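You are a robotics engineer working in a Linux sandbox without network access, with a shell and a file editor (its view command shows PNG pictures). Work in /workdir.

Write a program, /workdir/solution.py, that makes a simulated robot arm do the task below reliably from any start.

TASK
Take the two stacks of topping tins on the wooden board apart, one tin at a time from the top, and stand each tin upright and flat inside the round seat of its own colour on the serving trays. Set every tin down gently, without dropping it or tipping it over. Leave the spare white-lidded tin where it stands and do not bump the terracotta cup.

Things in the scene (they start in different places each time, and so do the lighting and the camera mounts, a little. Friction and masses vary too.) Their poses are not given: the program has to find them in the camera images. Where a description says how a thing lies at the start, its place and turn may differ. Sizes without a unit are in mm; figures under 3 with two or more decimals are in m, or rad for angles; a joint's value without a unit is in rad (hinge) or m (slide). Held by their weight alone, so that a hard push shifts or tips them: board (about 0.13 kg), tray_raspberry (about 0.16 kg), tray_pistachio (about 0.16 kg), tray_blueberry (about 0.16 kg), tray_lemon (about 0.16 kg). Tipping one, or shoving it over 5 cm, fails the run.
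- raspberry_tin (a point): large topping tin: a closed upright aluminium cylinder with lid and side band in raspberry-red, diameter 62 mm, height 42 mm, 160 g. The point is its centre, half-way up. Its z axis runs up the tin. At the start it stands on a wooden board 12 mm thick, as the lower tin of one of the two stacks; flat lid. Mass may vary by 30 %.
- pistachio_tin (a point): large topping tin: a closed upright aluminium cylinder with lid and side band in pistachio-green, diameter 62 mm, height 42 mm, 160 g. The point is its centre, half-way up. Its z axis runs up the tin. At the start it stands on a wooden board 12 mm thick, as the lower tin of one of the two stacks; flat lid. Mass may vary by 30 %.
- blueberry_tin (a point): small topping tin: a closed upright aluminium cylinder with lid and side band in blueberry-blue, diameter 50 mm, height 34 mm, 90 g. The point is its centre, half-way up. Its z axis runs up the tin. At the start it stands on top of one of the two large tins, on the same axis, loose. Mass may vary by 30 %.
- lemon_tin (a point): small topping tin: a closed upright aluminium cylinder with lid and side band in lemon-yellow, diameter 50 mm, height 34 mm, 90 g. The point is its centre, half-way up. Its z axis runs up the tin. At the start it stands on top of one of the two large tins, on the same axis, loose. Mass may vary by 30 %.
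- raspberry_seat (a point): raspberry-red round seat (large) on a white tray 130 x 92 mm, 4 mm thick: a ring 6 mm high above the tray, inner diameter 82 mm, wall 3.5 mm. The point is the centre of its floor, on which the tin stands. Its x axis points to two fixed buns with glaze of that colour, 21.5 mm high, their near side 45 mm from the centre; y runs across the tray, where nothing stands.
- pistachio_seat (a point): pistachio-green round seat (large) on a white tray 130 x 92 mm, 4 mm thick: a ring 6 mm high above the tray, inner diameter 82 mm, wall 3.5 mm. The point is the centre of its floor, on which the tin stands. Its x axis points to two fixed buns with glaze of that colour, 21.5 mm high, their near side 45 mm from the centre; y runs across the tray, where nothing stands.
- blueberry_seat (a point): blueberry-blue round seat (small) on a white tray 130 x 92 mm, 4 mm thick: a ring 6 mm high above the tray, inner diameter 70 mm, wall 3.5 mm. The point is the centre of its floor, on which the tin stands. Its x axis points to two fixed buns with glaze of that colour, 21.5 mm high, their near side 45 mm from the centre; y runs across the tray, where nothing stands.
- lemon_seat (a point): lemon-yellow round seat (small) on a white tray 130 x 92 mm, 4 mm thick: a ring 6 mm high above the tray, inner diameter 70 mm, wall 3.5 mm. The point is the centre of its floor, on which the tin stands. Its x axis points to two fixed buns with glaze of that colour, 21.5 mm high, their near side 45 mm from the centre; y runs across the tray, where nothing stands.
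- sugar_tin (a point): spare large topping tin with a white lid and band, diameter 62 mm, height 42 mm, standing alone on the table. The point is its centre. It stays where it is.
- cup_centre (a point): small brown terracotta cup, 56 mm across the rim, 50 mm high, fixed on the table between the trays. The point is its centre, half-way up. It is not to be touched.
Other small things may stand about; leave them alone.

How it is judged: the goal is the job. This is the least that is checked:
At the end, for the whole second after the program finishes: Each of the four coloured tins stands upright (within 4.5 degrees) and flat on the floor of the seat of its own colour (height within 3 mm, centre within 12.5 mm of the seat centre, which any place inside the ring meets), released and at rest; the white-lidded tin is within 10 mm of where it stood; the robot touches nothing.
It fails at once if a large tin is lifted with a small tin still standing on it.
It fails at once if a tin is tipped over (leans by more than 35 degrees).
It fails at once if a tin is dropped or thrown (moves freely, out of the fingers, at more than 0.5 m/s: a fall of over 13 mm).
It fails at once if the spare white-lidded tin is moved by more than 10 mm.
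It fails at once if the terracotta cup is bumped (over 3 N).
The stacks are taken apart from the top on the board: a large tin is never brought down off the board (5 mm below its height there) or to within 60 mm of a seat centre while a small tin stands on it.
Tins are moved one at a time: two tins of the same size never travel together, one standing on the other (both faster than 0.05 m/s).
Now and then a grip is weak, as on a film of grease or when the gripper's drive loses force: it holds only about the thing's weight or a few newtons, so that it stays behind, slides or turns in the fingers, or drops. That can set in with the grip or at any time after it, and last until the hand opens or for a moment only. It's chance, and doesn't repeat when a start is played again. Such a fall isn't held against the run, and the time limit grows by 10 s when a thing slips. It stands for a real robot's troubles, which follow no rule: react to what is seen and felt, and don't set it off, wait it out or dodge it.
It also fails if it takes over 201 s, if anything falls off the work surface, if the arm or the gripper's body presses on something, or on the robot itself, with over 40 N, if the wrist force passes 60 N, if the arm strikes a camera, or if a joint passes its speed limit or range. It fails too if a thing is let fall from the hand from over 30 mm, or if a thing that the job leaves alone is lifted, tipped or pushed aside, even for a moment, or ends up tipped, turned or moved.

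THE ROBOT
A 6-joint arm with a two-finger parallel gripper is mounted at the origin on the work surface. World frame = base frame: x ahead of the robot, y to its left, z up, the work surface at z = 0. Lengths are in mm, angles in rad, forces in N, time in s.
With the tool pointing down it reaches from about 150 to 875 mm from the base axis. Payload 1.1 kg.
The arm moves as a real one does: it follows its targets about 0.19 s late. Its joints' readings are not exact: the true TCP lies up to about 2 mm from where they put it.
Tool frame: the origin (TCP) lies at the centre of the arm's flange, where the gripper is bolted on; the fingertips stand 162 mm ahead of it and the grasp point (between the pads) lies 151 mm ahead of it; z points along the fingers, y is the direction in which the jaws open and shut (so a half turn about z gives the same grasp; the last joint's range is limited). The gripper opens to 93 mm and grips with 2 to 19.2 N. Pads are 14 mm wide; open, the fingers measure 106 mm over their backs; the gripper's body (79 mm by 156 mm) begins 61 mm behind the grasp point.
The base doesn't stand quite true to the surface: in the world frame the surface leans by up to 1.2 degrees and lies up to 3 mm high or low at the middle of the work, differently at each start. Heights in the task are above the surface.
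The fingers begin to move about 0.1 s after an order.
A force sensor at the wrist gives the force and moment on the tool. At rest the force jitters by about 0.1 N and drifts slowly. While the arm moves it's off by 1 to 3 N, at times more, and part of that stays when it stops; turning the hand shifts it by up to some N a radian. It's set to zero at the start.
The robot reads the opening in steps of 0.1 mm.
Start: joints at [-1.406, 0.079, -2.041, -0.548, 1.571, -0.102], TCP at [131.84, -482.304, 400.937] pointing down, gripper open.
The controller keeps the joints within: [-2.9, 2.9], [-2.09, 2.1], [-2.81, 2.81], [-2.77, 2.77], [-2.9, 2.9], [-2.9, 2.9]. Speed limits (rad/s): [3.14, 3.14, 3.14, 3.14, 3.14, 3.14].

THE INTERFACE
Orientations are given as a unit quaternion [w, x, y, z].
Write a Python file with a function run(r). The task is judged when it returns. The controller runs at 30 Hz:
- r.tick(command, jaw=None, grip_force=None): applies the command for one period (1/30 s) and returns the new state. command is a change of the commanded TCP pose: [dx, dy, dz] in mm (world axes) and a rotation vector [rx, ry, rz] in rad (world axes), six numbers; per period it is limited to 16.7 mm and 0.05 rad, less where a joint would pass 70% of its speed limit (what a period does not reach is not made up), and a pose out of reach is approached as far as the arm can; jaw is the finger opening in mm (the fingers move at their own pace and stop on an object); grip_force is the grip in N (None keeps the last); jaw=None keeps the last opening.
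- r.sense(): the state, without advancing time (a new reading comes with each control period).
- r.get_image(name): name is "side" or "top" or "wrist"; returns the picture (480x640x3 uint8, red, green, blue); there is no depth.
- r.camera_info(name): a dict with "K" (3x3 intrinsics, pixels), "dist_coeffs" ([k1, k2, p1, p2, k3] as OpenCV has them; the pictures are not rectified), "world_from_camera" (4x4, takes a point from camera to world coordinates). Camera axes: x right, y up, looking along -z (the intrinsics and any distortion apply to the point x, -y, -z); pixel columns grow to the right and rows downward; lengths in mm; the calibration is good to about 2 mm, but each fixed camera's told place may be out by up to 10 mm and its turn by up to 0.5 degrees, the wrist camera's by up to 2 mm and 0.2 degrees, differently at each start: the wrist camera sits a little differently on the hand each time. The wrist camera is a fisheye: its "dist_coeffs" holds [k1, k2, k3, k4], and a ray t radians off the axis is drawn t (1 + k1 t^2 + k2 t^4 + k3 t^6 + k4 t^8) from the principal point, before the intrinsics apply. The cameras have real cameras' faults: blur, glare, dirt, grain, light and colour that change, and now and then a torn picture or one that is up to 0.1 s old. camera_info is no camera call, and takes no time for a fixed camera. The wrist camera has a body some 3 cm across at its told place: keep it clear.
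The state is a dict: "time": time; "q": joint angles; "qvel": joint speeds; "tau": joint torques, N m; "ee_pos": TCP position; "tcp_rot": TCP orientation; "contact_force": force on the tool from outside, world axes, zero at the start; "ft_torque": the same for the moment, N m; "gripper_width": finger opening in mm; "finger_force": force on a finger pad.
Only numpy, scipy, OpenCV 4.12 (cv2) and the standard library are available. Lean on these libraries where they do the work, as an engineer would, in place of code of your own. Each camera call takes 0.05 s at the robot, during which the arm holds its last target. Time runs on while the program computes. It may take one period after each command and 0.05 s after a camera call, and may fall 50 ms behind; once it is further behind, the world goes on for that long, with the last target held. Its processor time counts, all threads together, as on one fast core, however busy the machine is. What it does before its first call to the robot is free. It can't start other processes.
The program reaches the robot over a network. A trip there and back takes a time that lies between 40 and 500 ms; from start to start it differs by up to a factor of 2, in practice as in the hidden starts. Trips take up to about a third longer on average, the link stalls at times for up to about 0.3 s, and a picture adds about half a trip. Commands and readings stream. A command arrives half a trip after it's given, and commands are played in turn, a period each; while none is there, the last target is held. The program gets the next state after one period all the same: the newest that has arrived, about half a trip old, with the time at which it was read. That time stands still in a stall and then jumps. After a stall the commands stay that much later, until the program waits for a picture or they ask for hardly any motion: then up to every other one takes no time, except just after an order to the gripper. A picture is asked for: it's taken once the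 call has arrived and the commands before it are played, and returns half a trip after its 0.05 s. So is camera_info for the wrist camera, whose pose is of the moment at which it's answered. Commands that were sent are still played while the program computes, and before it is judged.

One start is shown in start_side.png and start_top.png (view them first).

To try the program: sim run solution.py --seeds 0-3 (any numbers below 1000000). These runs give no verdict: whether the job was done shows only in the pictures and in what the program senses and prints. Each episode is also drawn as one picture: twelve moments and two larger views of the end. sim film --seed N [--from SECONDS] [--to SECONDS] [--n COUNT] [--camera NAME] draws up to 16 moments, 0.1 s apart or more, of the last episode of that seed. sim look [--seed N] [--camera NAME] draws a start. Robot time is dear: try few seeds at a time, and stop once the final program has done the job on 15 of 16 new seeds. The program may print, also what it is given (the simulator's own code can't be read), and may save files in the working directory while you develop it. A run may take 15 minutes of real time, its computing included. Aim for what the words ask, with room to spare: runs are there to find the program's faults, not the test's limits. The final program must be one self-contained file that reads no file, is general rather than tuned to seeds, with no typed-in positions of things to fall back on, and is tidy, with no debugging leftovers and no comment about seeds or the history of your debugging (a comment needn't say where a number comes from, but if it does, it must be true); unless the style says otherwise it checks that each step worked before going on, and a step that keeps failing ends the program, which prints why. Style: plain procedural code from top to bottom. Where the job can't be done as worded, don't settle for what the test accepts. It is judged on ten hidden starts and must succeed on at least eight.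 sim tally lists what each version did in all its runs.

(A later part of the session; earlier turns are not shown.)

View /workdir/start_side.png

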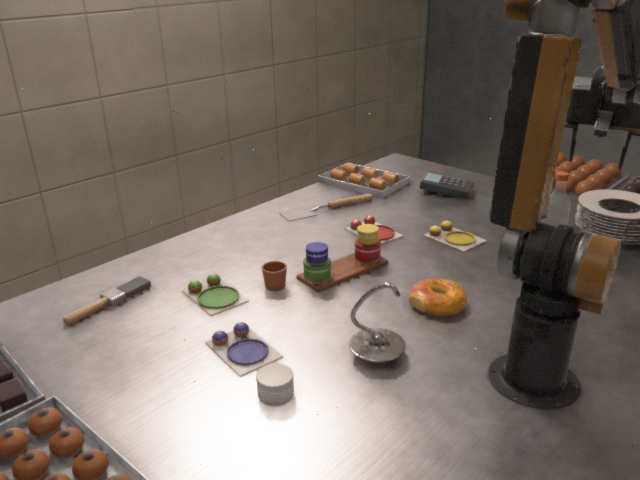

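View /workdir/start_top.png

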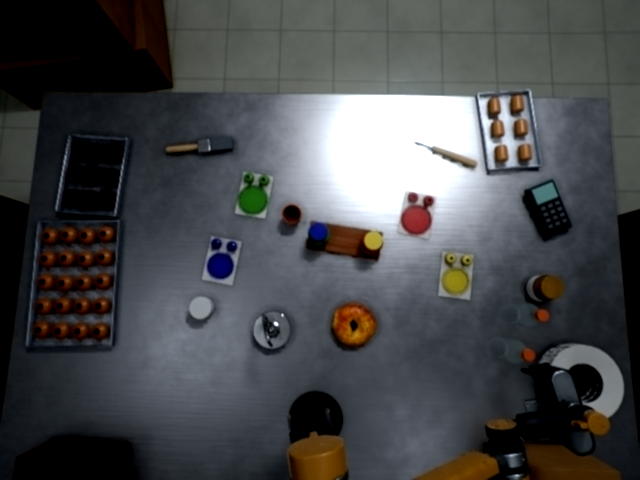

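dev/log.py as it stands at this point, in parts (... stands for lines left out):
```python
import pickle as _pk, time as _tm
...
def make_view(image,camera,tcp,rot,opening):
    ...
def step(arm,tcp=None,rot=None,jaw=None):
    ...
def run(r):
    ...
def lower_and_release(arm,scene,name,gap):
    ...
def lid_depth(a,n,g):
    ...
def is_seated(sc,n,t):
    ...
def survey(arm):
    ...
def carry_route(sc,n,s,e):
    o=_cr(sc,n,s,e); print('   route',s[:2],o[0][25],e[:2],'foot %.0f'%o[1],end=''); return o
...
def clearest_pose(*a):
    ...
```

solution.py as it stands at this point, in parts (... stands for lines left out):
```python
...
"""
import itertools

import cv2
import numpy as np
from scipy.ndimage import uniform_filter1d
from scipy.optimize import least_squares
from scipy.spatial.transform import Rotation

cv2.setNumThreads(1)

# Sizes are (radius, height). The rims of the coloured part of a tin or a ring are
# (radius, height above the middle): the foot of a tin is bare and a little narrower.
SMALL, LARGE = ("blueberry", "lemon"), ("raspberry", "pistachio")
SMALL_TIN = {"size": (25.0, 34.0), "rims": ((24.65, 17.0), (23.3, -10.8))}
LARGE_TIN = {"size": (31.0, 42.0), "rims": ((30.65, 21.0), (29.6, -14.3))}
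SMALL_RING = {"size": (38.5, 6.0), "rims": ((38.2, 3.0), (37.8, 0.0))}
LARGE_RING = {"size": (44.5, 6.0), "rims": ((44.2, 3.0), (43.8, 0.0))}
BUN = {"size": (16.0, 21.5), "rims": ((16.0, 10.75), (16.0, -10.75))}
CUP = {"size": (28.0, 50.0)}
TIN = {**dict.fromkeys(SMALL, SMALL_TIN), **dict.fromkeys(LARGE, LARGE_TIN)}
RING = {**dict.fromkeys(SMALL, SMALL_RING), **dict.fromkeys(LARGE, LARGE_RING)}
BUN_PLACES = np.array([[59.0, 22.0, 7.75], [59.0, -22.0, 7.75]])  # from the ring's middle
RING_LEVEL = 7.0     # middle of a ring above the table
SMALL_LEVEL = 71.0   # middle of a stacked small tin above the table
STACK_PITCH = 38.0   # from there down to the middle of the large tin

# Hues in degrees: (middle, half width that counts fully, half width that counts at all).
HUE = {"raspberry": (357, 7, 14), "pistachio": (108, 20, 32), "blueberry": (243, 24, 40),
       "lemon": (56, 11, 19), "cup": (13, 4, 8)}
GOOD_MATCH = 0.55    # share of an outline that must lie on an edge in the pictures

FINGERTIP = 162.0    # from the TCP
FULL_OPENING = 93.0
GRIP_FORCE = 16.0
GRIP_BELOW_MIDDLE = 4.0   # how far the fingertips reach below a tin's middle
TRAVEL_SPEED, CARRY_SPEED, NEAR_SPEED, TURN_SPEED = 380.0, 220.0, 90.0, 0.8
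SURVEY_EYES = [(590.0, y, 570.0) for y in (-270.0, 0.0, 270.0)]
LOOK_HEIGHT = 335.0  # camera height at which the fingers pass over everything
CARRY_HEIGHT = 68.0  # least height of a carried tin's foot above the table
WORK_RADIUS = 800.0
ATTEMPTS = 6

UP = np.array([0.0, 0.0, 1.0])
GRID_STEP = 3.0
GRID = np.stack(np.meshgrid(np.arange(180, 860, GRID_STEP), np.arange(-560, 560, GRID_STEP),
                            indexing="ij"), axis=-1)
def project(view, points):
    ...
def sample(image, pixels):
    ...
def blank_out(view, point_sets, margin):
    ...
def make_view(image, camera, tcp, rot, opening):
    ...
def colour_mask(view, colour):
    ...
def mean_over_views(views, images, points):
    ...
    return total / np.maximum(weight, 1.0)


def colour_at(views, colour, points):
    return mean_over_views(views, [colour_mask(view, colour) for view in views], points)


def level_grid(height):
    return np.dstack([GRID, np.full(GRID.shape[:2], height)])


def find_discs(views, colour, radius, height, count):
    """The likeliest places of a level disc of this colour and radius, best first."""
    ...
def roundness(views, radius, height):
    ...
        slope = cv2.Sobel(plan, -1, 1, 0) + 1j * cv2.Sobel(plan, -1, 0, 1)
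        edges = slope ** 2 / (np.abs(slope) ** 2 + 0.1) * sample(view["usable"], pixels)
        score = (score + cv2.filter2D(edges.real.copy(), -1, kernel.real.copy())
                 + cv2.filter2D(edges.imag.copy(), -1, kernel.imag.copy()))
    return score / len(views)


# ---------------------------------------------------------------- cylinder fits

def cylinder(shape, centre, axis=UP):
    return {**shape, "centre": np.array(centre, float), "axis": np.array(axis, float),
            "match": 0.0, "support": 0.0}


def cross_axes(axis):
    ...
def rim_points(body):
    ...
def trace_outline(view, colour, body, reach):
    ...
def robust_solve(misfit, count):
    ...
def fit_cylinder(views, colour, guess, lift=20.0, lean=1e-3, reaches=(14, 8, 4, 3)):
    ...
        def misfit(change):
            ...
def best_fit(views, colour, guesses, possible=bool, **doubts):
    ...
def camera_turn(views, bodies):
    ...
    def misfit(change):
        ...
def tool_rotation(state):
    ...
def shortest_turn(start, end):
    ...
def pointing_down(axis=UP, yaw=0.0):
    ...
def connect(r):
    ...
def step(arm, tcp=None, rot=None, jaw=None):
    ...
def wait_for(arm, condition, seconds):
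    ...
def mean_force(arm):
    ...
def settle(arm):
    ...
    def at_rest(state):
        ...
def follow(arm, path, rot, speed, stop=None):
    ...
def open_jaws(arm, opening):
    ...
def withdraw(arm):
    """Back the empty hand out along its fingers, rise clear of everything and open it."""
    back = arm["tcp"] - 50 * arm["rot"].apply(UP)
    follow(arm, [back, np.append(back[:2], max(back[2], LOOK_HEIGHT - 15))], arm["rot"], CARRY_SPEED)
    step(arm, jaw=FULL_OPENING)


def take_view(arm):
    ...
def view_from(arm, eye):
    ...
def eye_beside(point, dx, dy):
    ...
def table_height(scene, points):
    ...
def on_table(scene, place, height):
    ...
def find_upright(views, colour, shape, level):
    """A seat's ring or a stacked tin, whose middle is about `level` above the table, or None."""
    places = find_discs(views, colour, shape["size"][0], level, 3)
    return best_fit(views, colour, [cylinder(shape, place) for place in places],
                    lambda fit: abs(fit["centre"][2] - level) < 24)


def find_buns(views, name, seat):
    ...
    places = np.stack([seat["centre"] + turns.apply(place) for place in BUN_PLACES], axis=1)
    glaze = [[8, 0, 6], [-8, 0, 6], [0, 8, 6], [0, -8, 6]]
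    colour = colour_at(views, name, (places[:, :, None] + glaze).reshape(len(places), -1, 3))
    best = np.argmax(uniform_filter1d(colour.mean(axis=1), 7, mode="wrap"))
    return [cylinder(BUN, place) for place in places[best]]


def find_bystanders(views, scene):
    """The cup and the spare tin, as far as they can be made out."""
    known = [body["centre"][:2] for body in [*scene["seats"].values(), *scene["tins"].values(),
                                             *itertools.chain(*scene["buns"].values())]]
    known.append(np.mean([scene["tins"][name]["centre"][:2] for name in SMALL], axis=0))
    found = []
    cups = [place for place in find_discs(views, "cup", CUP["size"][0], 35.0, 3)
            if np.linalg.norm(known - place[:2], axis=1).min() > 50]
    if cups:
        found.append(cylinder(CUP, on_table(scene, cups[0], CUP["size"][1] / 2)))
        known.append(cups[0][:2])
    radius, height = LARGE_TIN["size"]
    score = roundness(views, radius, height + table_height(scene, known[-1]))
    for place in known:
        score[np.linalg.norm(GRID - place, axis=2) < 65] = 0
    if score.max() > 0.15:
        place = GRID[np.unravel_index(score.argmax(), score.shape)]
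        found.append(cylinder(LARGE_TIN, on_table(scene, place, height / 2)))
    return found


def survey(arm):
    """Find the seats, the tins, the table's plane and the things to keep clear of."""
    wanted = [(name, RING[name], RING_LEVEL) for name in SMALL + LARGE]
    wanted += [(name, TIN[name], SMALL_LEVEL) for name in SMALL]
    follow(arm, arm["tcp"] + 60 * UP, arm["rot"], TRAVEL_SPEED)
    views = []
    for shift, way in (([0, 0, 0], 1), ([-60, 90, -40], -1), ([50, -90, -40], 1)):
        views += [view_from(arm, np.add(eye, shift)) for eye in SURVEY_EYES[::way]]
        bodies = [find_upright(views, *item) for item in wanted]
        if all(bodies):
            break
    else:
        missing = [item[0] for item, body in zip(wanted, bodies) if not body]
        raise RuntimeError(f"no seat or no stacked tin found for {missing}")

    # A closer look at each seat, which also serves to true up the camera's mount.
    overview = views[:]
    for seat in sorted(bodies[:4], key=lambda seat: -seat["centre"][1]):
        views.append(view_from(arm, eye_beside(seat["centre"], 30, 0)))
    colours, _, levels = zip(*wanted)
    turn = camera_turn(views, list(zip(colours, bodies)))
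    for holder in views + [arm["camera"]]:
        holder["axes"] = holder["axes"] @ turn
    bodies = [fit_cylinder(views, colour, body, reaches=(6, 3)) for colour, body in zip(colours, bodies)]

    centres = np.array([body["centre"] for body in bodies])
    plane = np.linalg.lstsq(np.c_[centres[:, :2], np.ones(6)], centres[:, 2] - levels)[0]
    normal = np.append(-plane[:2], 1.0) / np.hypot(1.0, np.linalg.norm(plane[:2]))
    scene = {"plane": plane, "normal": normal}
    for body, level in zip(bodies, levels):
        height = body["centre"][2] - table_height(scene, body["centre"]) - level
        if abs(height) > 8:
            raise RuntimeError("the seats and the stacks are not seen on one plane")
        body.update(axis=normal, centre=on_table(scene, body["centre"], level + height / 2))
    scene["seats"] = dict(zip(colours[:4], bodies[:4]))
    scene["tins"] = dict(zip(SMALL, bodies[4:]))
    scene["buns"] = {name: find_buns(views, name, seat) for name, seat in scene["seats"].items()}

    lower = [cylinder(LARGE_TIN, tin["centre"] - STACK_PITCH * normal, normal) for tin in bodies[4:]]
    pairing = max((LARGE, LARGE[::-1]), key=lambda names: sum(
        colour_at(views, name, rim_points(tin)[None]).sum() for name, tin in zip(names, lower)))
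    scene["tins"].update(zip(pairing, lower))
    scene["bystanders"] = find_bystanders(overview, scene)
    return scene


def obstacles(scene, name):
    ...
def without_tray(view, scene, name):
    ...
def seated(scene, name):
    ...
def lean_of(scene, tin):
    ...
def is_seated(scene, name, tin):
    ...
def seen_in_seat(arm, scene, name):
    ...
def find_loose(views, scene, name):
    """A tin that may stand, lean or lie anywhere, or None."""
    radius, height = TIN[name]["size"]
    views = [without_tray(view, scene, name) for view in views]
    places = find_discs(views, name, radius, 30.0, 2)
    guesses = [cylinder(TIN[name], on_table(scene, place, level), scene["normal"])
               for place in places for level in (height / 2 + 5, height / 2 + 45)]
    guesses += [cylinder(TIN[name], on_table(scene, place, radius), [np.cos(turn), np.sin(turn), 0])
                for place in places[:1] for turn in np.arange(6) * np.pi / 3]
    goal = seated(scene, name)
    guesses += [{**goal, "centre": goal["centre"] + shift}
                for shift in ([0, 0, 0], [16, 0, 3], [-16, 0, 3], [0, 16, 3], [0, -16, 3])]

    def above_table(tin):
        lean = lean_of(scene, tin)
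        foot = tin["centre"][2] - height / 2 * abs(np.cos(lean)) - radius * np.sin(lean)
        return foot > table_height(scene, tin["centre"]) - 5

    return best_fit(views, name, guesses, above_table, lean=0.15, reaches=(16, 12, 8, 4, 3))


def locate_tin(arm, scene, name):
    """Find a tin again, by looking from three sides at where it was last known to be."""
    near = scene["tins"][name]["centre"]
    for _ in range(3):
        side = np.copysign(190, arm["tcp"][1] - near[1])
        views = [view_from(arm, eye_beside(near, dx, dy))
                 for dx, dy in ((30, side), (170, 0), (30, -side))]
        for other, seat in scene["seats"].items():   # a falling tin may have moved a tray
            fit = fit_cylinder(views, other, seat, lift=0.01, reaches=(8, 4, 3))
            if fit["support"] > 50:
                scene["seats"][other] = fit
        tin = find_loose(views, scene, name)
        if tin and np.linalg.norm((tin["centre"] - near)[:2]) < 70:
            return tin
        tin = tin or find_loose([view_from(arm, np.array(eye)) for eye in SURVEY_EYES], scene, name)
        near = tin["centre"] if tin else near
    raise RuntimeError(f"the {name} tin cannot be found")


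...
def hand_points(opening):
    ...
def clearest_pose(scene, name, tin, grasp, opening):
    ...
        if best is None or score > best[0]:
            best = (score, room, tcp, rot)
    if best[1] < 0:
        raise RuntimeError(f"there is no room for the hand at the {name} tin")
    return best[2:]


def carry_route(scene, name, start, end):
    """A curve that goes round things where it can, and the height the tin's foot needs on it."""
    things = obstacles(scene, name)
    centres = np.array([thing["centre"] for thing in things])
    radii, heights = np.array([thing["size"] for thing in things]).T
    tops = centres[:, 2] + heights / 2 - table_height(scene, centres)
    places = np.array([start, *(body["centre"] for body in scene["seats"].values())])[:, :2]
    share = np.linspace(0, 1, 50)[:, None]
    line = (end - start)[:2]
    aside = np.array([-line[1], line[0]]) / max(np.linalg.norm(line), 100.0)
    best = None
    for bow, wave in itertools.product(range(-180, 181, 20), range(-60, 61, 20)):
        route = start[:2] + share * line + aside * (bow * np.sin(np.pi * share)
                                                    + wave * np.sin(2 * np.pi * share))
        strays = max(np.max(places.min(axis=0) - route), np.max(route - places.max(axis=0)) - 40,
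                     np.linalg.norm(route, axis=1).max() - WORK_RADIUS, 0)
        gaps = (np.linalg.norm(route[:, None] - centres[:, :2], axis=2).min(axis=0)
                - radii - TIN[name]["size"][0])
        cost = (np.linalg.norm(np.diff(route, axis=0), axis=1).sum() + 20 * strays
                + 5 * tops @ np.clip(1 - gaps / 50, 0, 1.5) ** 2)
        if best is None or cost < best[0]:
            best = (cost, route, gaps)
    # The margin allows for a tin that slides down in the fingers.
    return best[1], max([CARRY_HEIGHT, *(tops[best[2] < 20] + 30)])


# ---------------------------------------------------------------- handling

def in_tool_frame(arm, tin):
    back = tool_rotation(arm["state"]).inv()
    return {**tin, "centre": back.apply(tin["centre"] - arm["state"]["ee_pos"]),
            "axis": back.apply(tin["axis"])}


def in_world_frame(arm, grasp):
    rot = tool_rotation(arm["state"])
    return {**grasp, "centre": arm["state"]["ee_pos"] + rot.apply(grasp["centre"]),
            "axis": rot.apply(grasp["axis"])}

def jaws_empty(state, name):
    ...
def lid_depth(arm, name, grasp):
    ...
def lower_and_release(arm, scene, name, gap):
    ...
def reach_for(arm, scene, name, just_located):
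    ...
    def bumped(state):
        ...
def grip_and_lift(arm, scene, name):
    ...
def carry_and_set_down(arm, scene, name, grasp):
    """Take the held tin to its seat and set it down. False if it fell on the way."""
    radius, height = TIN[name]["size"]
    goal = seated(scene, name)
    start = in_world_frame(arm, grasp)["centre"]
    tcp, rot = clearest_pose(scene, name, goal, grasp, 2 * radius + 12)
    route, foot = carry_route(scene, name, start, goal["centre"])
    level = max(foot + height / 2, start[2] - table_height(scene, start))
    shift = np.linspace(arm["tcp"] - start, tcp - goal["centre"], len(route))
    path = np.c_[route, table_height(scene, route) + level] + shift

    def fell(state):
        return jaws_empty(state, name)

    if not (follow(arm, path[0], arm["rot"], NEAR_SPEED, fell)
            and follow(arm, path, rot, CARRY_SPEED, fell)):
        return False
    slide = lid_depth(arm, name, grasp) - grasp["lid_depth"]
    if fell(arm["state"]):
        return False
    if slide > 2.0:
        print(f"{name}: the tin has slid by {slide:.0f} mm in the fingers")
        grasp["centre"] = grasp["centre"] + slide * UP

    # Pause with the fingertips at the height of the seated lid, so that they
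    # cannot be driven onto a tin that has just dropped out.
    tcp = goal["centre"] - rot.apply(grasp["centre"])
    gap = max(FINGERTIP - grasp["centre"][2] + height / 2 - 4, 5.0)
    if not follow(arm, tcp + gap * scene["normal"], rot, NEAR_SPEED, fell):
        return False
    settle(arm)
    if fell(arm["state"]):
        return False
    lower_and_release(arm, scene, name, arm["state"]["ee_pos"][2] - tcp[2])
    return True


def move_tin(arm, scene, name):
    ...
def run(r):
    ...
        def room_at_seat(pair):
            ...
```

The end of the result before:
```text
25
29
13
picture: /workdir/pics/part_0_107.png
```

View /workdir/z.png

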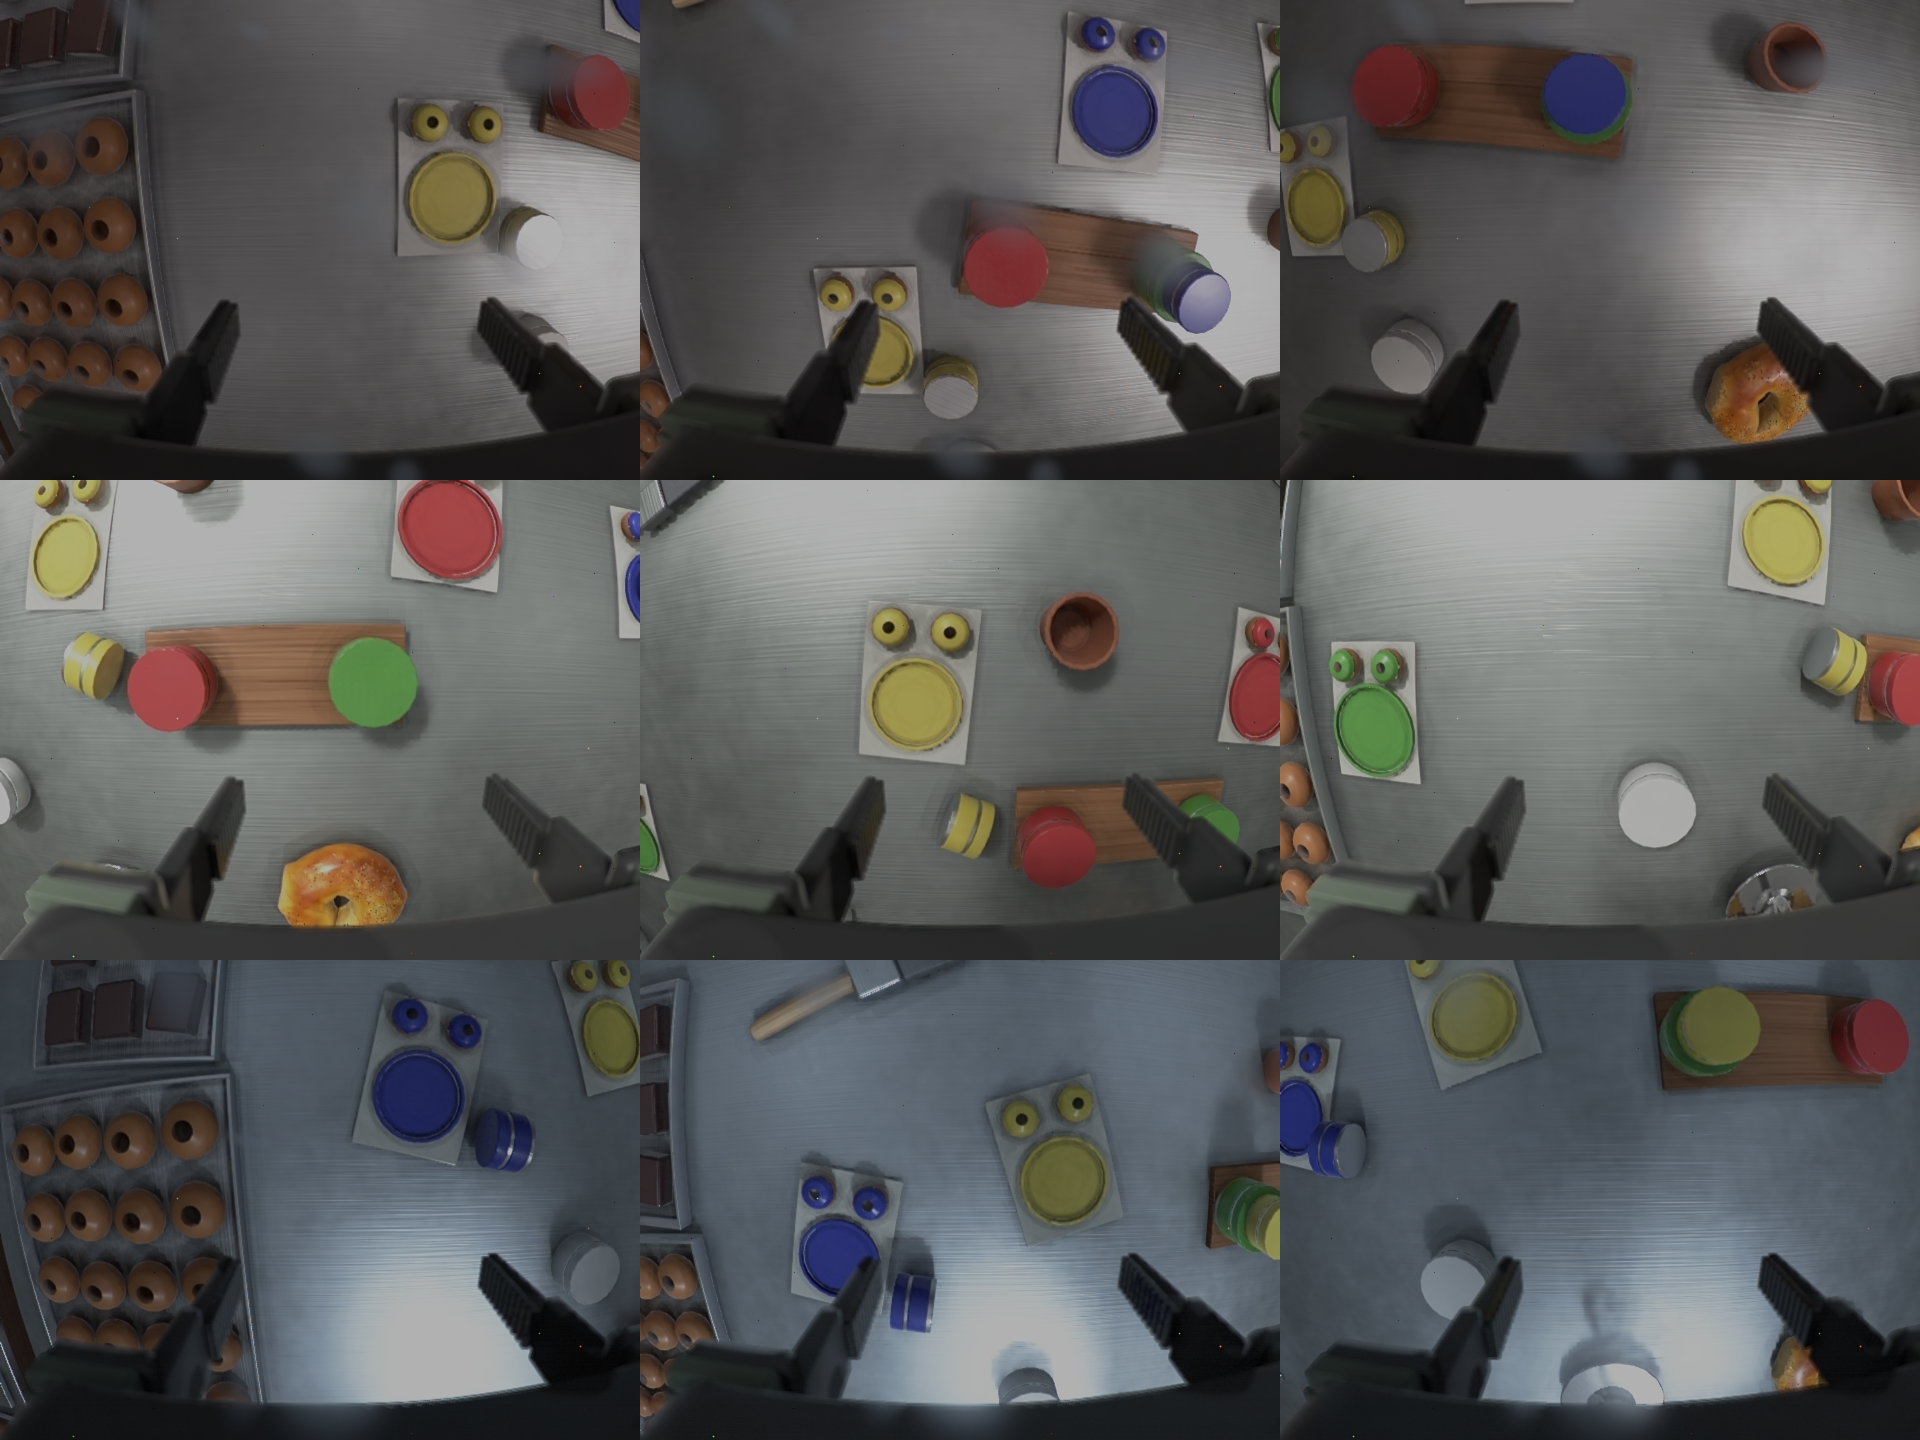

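```bash
cd /workdir; python3 - <<'E'
import pickle,numpy as np
np.set_printoptions(precision=1,suppress=True,linewidth=170)
for t in (33365,32627):
    S=np.array(pickle.load(open(f'/workdir/data/l_{t}.pkl','rb'))['states'])
    k=np.where((S[:,10]<45))[0][0]; print(S[k-11:k+2,[0,4,5,6,9,10,11]])
    print(S[k,0])
E
```

View /workdir/pics/part_0_107.png

```text
[[ 34.7 474.8 245.5 255.9  -0.6  49.6  16. ]
 [ 34.8 477.4 255.  255.8  -0.2  49.6  16. ]
 [ 34.8 479.5 262.5 255.9   0.1  50.6   0. ]
 [ 34.8 481.1 268.  255.9   0.3  50.9   0. ]
 [ 34.9 483.2 275.4 256.   -0.   51.2   0. ]
 [ 34.9 484.3 279.  256.   -0.1  51.3   0. ]
 [ 34.9 486.3 286.1 256.   -0.3  51.3   0. ]
 [ 34.9 488.3 293.2 256.    0.3  51.5   0. ]
 [ 35.  491.7 305.2 255.9  -0.3  51.5   0. ]
 [ 35.  492.6 308.6 255.8  -0.3  50.3   0. ]
 [ 35.  494.5 315.3 255.8   0.   45.3   0. ]
 [ 35.1 497.1 325.  255.7   0.1  40.5   0. ]
 [ 35.1 498.8 331.3 255.7  -0.4  39.3   0. ]]
35.1
[[ 32.  534.5 217.3 258.9  -1.   49.6  16. ]
 [ 32.  530.8 218.1 259.   -0.8  49.6  16. ]
 [ 32.  524.6 219.5 259.1  -0.8  49.9   2. ]
 [ 32.1 520.1 220.7 259.3   0.2  50.8   0. ]
 [ 32.1 514.1 222.5 259.6   0.3  51.2   0. ]
 [ 32.1 510.2 223.7 259.7   0.2  51.3   0. ]
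 [ 32.2 502.2 226.7 259.9   0.2  51.5   0. ]
 [ 32.2 500.9 227.2 260.    0.1  51.5   0. ]
 [ 32.2 495.4 229.8 260.1   0.4  51.5   0. ]
 [ 32.3 488.6 233.6 260.3   0.1  51.1   0. ]
 [ 32.3 486.  235.4 260.4   0.3  49.3   0. ]
 [ 32.3 480.9 239.3 260.6  -0.2  44.    0. ]
 [ 32.4 473.  247.4 260.8   0.4  39.8   0. ]]
32.325
```

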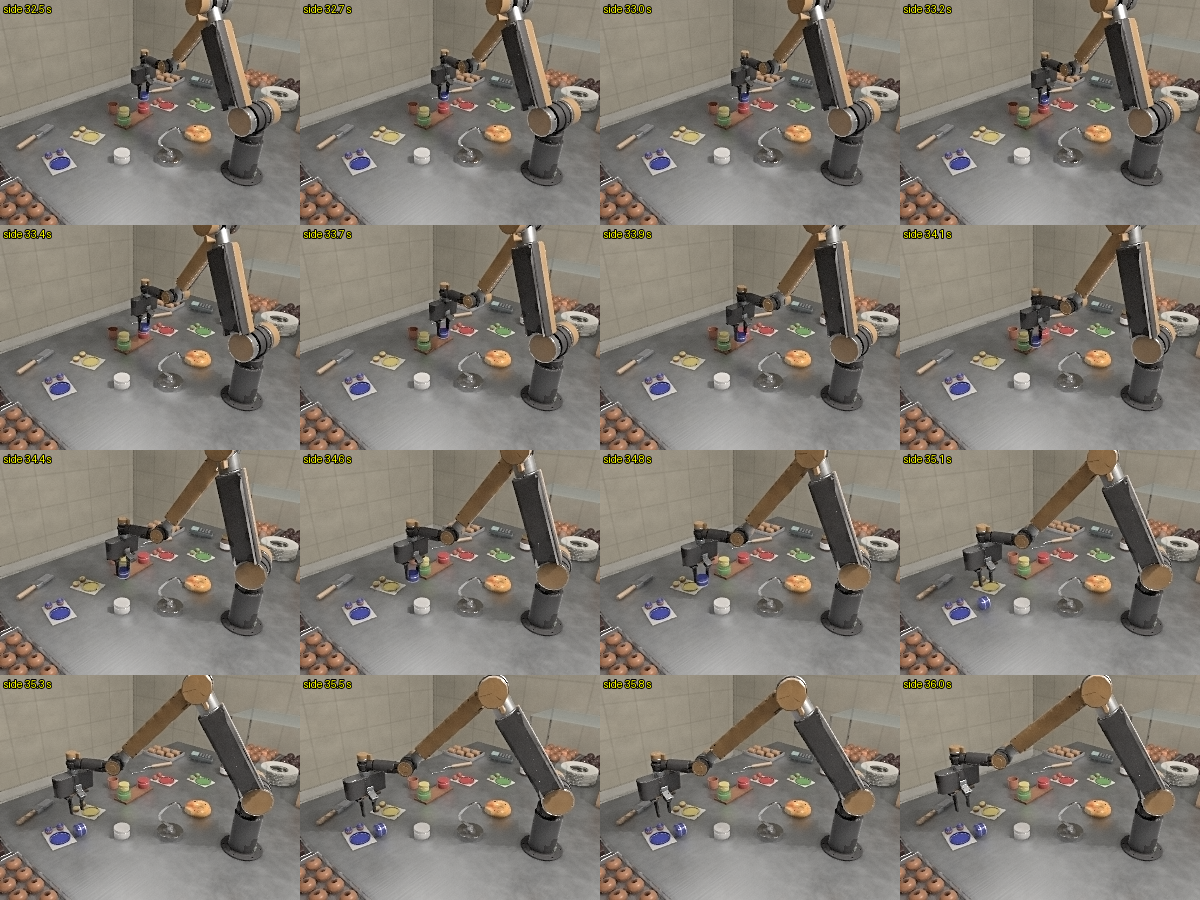

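```bash
cd /workdir; cat > dev/t8.py <<'E'
exec(open('solution.py').read())
import pickle,glob,time,sys
np.set_printoptions(precision=0,suppress=True,linewidth=170)
def peaks(s,n=3):
    s=s.copy(); o=[]
    for _ in range(n):
        p=GRID[np.unravel_index(s.argmax(),s.shape)]; o.append('%s %.2f'%(p,s.max())); s[np.linalg.norm(GRID-p,axis=2)<50]=0
    return ' '.join(o)
M=[]
for f in sorted(glob.glob('data/l_*')):
    L=pickle.load(open(f,'rb'))['views']; cam=L[0][1]
    V=[make_view(L[i][0],cam,L[i][2],Rotation.from_quat(L[i][3]),L[i][4]) for i in range(3)]
    B=[find_upright(V,n,sh,lv) for n,sh,lv in [(n,RING[n],7) for n in SMALL+LARGE]+[(n,TIN[n],71) for n in SMALL]]
    C=np.array([b['centre'] for b in B]); pl=np.linalg.lstsq(np.c_[C[:,:2],np.ones(6)],C[:,2]-[7,7,7,7,71,71])[0]
    level_grid=lambda h: np.dstack([GRID,GRID@pl[:2]+pl[2]+h])
    out=[]
    for R,h in ((27,50),(31,42)):
        s=roundness(V,R,h)
        for c in C: s[np.linalg.norm(GRID-c[:2],axis=2)<65]=0
        out.append(peaks(s))
    steps = np.arange(-20, 21) * GRID_STEP; d=np.hypot(*np.meshgrid(steps, steps)); i=d<26; a=(d>31)&(d<41)
    s=cv2.filter2D(colour_at(V,'cup',level_grid(40)),-1,i/i.sum()-a/a.sum())
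    print(f[7:12],'cupcol',peaks(s,2),'\n   r27',out[0],'\n   r31',out[1])
    M.append(np.dstack([mean_over_views(V,[v['rgb'][...,k].copy() for v in V],level_grid(45)) for k in (2,1,0)])[::-1,::-1]*1.4)
while len(M)%4: M.append(M[0]*0)
cv2.imwrite('z.png',np.vstack([np.hstack(M[k:k+4]) for k in range(0,len(M),4)]).clip(0,255).astype(np.uint8))
E
OMP_NUM_THREADS=1 python3 dev/t8.py
```

View /workdir/z.png

```text
31093 cupcol [618.  55.] 0.84 [ 309. -110.] 0.22 
   r27 [618.  55.] 0.65 [339. 262.] 0.62 [276. 115.] 0.22 
   r31 [333. 265.] 0.84 [618.  55.] 0.41 [303. -77.] 0.20
31209 cupcol [672. -20.] 0.86 [594.  34.] 0.20 
   r27 [672. -17.] 0.58 [336. 289.] 0.43 [237. 118.] 0.23 
   r31 [333. 295.] 0.62 [669. -20.] 0.36 [234. 124.] 0.24
31425 cupcol [573. 109.] 0.84 [510.  19.] 0.06 
   r27 [573. 109.] 0.59 [309. 247.] 0.50 [306. -92.] 0.17 
   r31 [306. 247.] 0.71 [564. 118.] 0.44 [ 744. -509.] 0.19
31599 cupcol [630.  37.] 0.88 [549. -65.] 0.10 
   r27 [630.  37.] 0.63 [309. 271.] 0.42 [540.   7.] 0.21 
   r31 [306. 277.] 0.69 [624.  40.] 0.35 [537.   1.] 0.23
31713 cupcol [606.  73.] 0.84 [531. -86.] 0.06 
   r27 [603.  73.] 0.73 [348. 262.] 0.57 [363. 205.] 0.27 
   r31 [345. 265.] 0.61 [606.  70.] 0.47 [258. 100.] 0.27
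32627 cupcol [564. -86.] 0.91 [576. 214.] 0.09 
   r27 [567. -86.] 0.76 [315. 238.] 0.61 [582. -35.] 0.24 
   r31 [312. 238.] 0.80 [564. -83.] 0.50 [306. -77.] 0.20
33365 cupcol [708.   7.] 0.87 [264. -74.] 0.13 
   r27 [375. 253.] 0.62 [711.  10.] 0.51 [ 750. -512.] 0.24 
   r31 [372. 259.] 0.77 [717.   7.] 0.34 [594. -14.] 0.20
33542 cupcol [645.  19.] 0.91 [ 339. -560.] 0.20 
   r27 [645.  19.] 0.74 [366. 247.] 0.62 [ 753. -506.] 0.22 
   r31 [363. 253.] 0.88 [648.  16.] 0.42 [468. -50.] 0.21
34549 cupcol [696.  -8.] 0.84 [ 528. -149.] 0.08 
   r27 [699.  -8.] 0.68 [327. 328.] 0.28 [306. -86.] 0.20 
   r31 [696.  -5.] 0.52 [324. 331.] 0.35 [267. 109.] 0.24
34726 cupcol [684.  73.] 0.59 [ 303. -125.] 0.17 
   r27 [684.  73.] 0.71 [330. 277.] 0.50 [ 750. -512.] 0.25 
   r31 [327. 280.] 0.72 [678.  79.] 0.48 [ 753. -509.] 0.22
```

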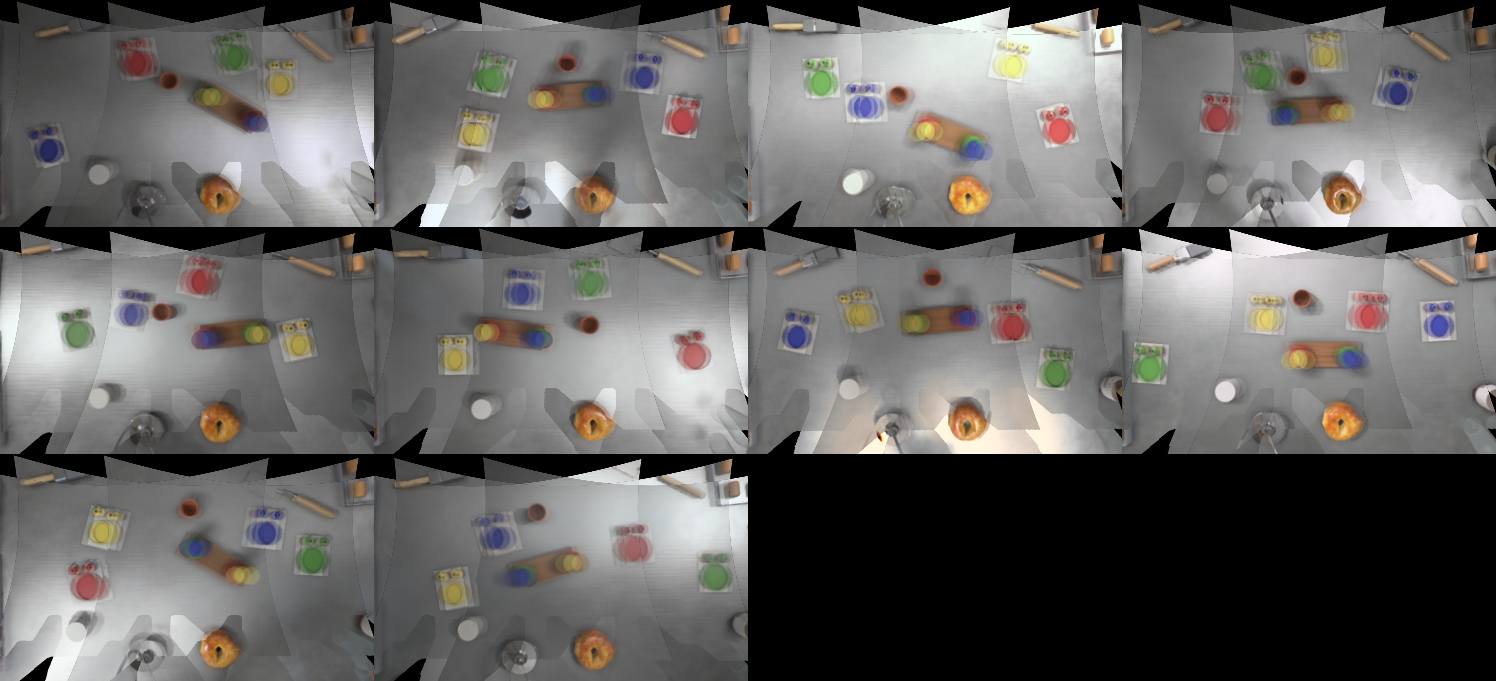

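```bash
cd /workdir; python3 - <<'E'
s=open('solution.py').read()
def rep(a,b):
    global s
    assert s.count(a)==1,a
    s=s.replace(a,b)
def between(a,b,new):
    global s
    i=s.index(a); j=s.index(b); s=s[:i]+new+s[j:]
rep('''CUP = {"size": (28.0, 50.0)}
''','''CUP = {"size": (28.0, 50.0)}
CLUTTER = {"size": (10.0, 55.0)}   # assumed for each patch of an unknown thing
''')
rep("380.0, 220.0, 90.0, 0.8","380.0, 170.0, 90.0, 0.8")
rep('''CARRY_HEIGHT = 68.0  # least height of a carried tin's foot above the table
''','''LOW_CARRY = 33.0     # height of a carried tin's foot above the open table
HIGH_CARRY = 72.0    # the same where it is not known what stands there
''')
rep('''arm["rot"], CARRY_SPEED)
    step(arm, jaw=FULL''','''arm["rot"], 0.6 * TRAVEL_SPEED)
    step(arm, jaw=FULL''')
between("def level_grid","# ---------------------------------------------------------------- cylinder fits",'''def grid_at(heights):
    return np.dstack([GRID, np.broadcast_to(heights, GRID.shape[:2])])


def discness(views, colour, radius, heights):
    """For each grid place, how much more of this colour lies inside a circle than round it."""
    steps = np.arange(-20, 21) * GRID_STEP
    distance = np.hypot(*np.meshgrid(steps, steps))
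    inside = distance < radius - 2
    around = (distance > radius + 3) & (distance < radius + 13)
    return cv2.filter2D(colour_at(views, colour, grid_at(heights)), -1,
                        inside / inside.sum() - around / around.sum())


def roundness(views, radius, heights):
    """For each grid place, how much of a circle about it shows as an edge."""
    steps = np.arange(-14, 15) * GRID_STEP
    offset = steps[None] + 1j * steps[:, None]
    ring = np.exp(-((np.abs(offset) - radius) / 2) ** 2)
    kernel = ring / ring.sum() * np.exp(2j * np.angle(offset))
    score = 0.0
    for view in views:
        pixels = project(view, grid_at(heights))
        plan = sample(np.log(view["hsv"][..., 2] + 10), pixels)
        slope = cv2.Sobel(plan, -1, 1, 0) + 1j * cv2.Sobel(plan, -1, 0, 1)
        edges = slope ** 2 / (np.abs(slope) ** 2 + 0.1) * sample(view["usable"], pixels)
        score = (score + cv2.filter2D(edges.real.copy(), -1, kernel.real.copy())
                 + cv2.filter2D(edges.imag.copy(), -1, kernel.imag.copy()))
    return score / len(views)


def away_from(places, distance):
    """The grid places that are at least this far from all of the given ones."""
    free = np.ones(GRID.shape[:2], bool)
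    for place in places:
        free &= np.linalg.norm(GRID - place[:2], axis=2) >= distance
    return free


def peaks(score, least, count):
    """The grid places with the highest scores above `least`, best first."""
    places = []
    while len(places) < count and score.max() > least:
        places.append(GRID[np.unravel_index(score.argmax(), score.shape)])
        score = score * away_from(places[-1:], 60)
    return places


''')
rep('''    places = find_discs(views, colour, shape["size"][0], level, 3)
    return best_fit(views, colour, [cylinder(shape, place) for place in places],''','''    places = peaks(discness(views, colour, shape["size"][0], level), 0.2, 3)
    return best_fit(views, colour, [cylinder(shape, [*place, level]) for place in places],''')
rep("find_discs(views, name, radius, 30.0, 2)","peaks(discness(views, name, radius, 30.0), 0.2, 2)")
between("def find_bystanders","def survey",'''def find_bystanders(views, scene):
    """The cup and the spare tin, if they can be made out, and patches of other coloured things."""
    table = table_height(scene, GRID)
    known = [body["centre"] for body in [*scene["seats"].values(), *itertools.chain(*scene["buns"].values())]]
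    known += list(np.linspace(*(scene["tins"][name]["centre"] for name in SMALL), 5))
    radius, height = CUP["size"]
    score = discness(views, "cup", radius, table + height - 10) + roundness(views, radius - 1, table + height)
    found = [cylinder(CUP, on_table(scene, place, height / 2))
             for place in peaks(score * away_from(known, 45), 0.75, 1)]
    known += [cup["centre"] for cup in found]
    radius, height = LARGE_TIN["size"]
    score = roundness(views, radius - 1, table + height)
    found += [cylinder(LARGE_TIN, on_table(scene, place, height / 2))
              for place in peaks(score * away_from(known, 60), 0.35, 1)]

    vivid = [((view["hsv"][..., 1] > 0.35) & (view["hsv"][..., 2] > 25)).astype(np.float32) for view in views]
    vivid = cv2.blur(mean_over_views(views, vivid, grid_at(table + 25)) * away_from(known, 65), (5, 5))
    clutter = [cylinder(CLUTTER, on_table(scene, place, CLUTTER["size"][1] / 2))
               for place in GRID[::5, ::5][vivid[::5, ::5] > 0.6]]
    return found, clutter


''')
rep('''    scene["bystanders"] = find''','''    scene["bystanders"], scene["clutter"] = find''')
between("def carry_route","# ---------------------------------------------------------------- handling",'''def carry_route(scene, name, start, end):
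    """Points for the tin's centre on a low curve that goes round things, or else over them."""
    radius, height = TIN[name]["size"]
    things = obstacles(scene, name) + scene["clutter"]
    centres = np.array([thing["centre"] for thing in things])
    radii, heights = np.array([thing["size"] for thing in things]).T
    tops = centres[:, 2] + heights / 2 - table_height(scene, centres)
    places = np.array([start, *(body["centre"] for body in scene["seats"].values())])[:, :2]
    share = np.linspace(0, 1, 80)[:, None]
    line = (end - start)[:2]
    aside = np.array([-line[1], line[0]]) / max(np.linalg.norm(line), 100.0)
    best = None
    for bow, wave in itertools.product(range(-180, 181, 20), range(-60, 61, 20)):
        route = start[:2] + share * line + aside * (bow * np.sin(np.pi * share)
                                                    + wave * np.sin(2 * np.pi * share))
        length = np.append(0, np.cumsum(np.linalg.norm(np.diff(route, axis=0), axis=1)))
        strays = max(np.max(places.min(axis=0) - route), np.max(route - places.max(axis=0)) - 40,
                     np.linalg.norm(route, axis=1).max() - WORK_RADIUS, 0)
        gaps = cdist(route, centres[:, :2]) - radii - radius
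        cost = (length[-1] + 20 * strays
                + 0.2 * (radii * tops) @ np.clip(1 - gaps.min(axis=0) / 50, 0, 1.5) ** 2)
        if best is None or cost < best[0]:
            best = (cost, route, length, gaps)
    _, route, length, gaps = best

    # The tin's foot clears whatever the tin or the fingers beside it pass over.
    foot = np.maximum(np.max((tops + 18) * (gaps < 0.45 * tops), axis=1),
                      LOW_CARRY if len(scene["bystanders"]) == 2 else HIGH_CARRY)
    foot[0] = max(foot[0], start[2] - table_height(scene, start) - height / 2)
    foot = np.max(foot - np.abs(length[:, None] - length), axis=1)
    return np.c_[route, table_height(scene, route) + foot + height / 2]


''')
rep('''    route, foot = carry_route(scene, name, start, goal["centre"])
    level = max(foot + height / 2, start[2] - table_height(scene, start))
    shift = np.linspace(arm["tcp"] - start, tcp - goal["centre"], len(route))
    path = np.c_[route, table_height(scene, route) + level] + shift
''','''    route = carry_route(scene, name, start, goal["centre"])
    path = route + np.linspace(arm["tcp"] - start, tcp - goal["centre"], len(route))
''')
rep("from scipy.spatial.transform","from scipy.spatial.distance import cdist\nfrom scipy.spatial.transform")
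rep('''tin cannot be found")''','''tin cannot be found: it is upside down or out of sight")''')
open('solution.py','w').write(s)
s=open('dev/log.py').read()
s=s.replace("print('   route',s[:2],o[0][25],e[:2],'foot %.0f'%o[1],end='')","print('   route',s[:2],o[40,:2],e[:2],'foot',(o[::10,2]-table_height(sc,o[::10])-TIN[n]['size'][1]/2).astype(int),end='')")
open('dev/log.py','w').write(s)
E
cat > dev/t9.py <<'E'
exec(open('solution.py').read())
import pickle,glob,time,sys
M=[]
for f in sorted(glob.glob('data/l_*'))[-12:]:
    L=pickle.load(open(f,'rb'))['views']; cam=dict(L[0][1]); arm={'camera':cam,'tcp':np.zeros(3),'rot':None}
    mk=lambda i: make_view(L[i][0],cam,L[i][2],Rotation.from_quat(L[i][3]),L[i][4])
    k=[i for i in range(len(L)) if L[i][2][2]<500][0]
    seq=iter([0,1,2]+list(range(k,k+4))); view_from=lambda a,e: mk(next(seq)); follow=lambda *a:None
    sc=survey(arm); V=[mk(i) for i in range(3)]
    im=np.dstack([mean_over_views(V,[v['rgb'][...,k].copy() for v in V],grid_at(25.)) for k in (2,1,0)])[::-1,::-1]
    im=cv2.resize((im*1.3).clip(0,255).astype(np.uint8),None,fx=1.7,fy=1.7)
    px=lambda p:(int((GRID[0,-1,1]-p[1])/3*1.7),int((GRID[-1,0,0]-p[0])/3*1.7))
    for b in obstacles(sc,'')+sc['clutter']: cv2.circle(im,px(b['centre']),int(b['size'][0]/3*1.7),(255,0,255),1)
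    for n in SMALL+LARGE:
        t=time.process_time(); R=carry_route(sc,n,sc['tins'][n]['centre']+[0,0,12],seated(sc,n)['centre']); t=time.process_time()-t
        foot=R[:,2]-table_height(sc,R)-TIN[n]['size'][1]/2
        for p,h in zip(R,foot): cv2.circle(im,px(p),1+int((h-33)/14),dict(zip(SMALL+LARGE,[(255,0,0),(0,255,255),(0,0,255),(0,255,0)]))[n],-1)
        sc['tins'][n]=seated(sc,n)
    print(f,len(sc['bystanders']),len(sc['clutter']),t); M.append(im)
while len(M)%3: M.append(M[0]*0)
cv2.imwrite('z.png',np.vstack([np.hstack(M[k:k+3]) for k in range(0,len(M),3)]))
E
OMP_NUM_THREADS=1 python3 dev/t9.py
```

View /workdir/z.png

```text
data/l_31093.pkl 2 59 0.02628920700000048
data/l_31209.pkl 2 54 0.028747658000000342
data/l_31425.pkl 2 52 0.03540003399999847
data/l_31599.pkl 2 65 0.040007737999999904
data/l_31713.pkl 2 72 0.028029599999999988
data/l_32627.pkl 2 58 0.02568894799999555
data/l_33365.pkl 2 64 0.03409308999999894
data/l_33542.pkl 2 68 0.04037092500000483
data/l_34549.pkl 2 58 0.04664514499999939
data/l_34726.pkl 2 53 0.026279176999999265
```

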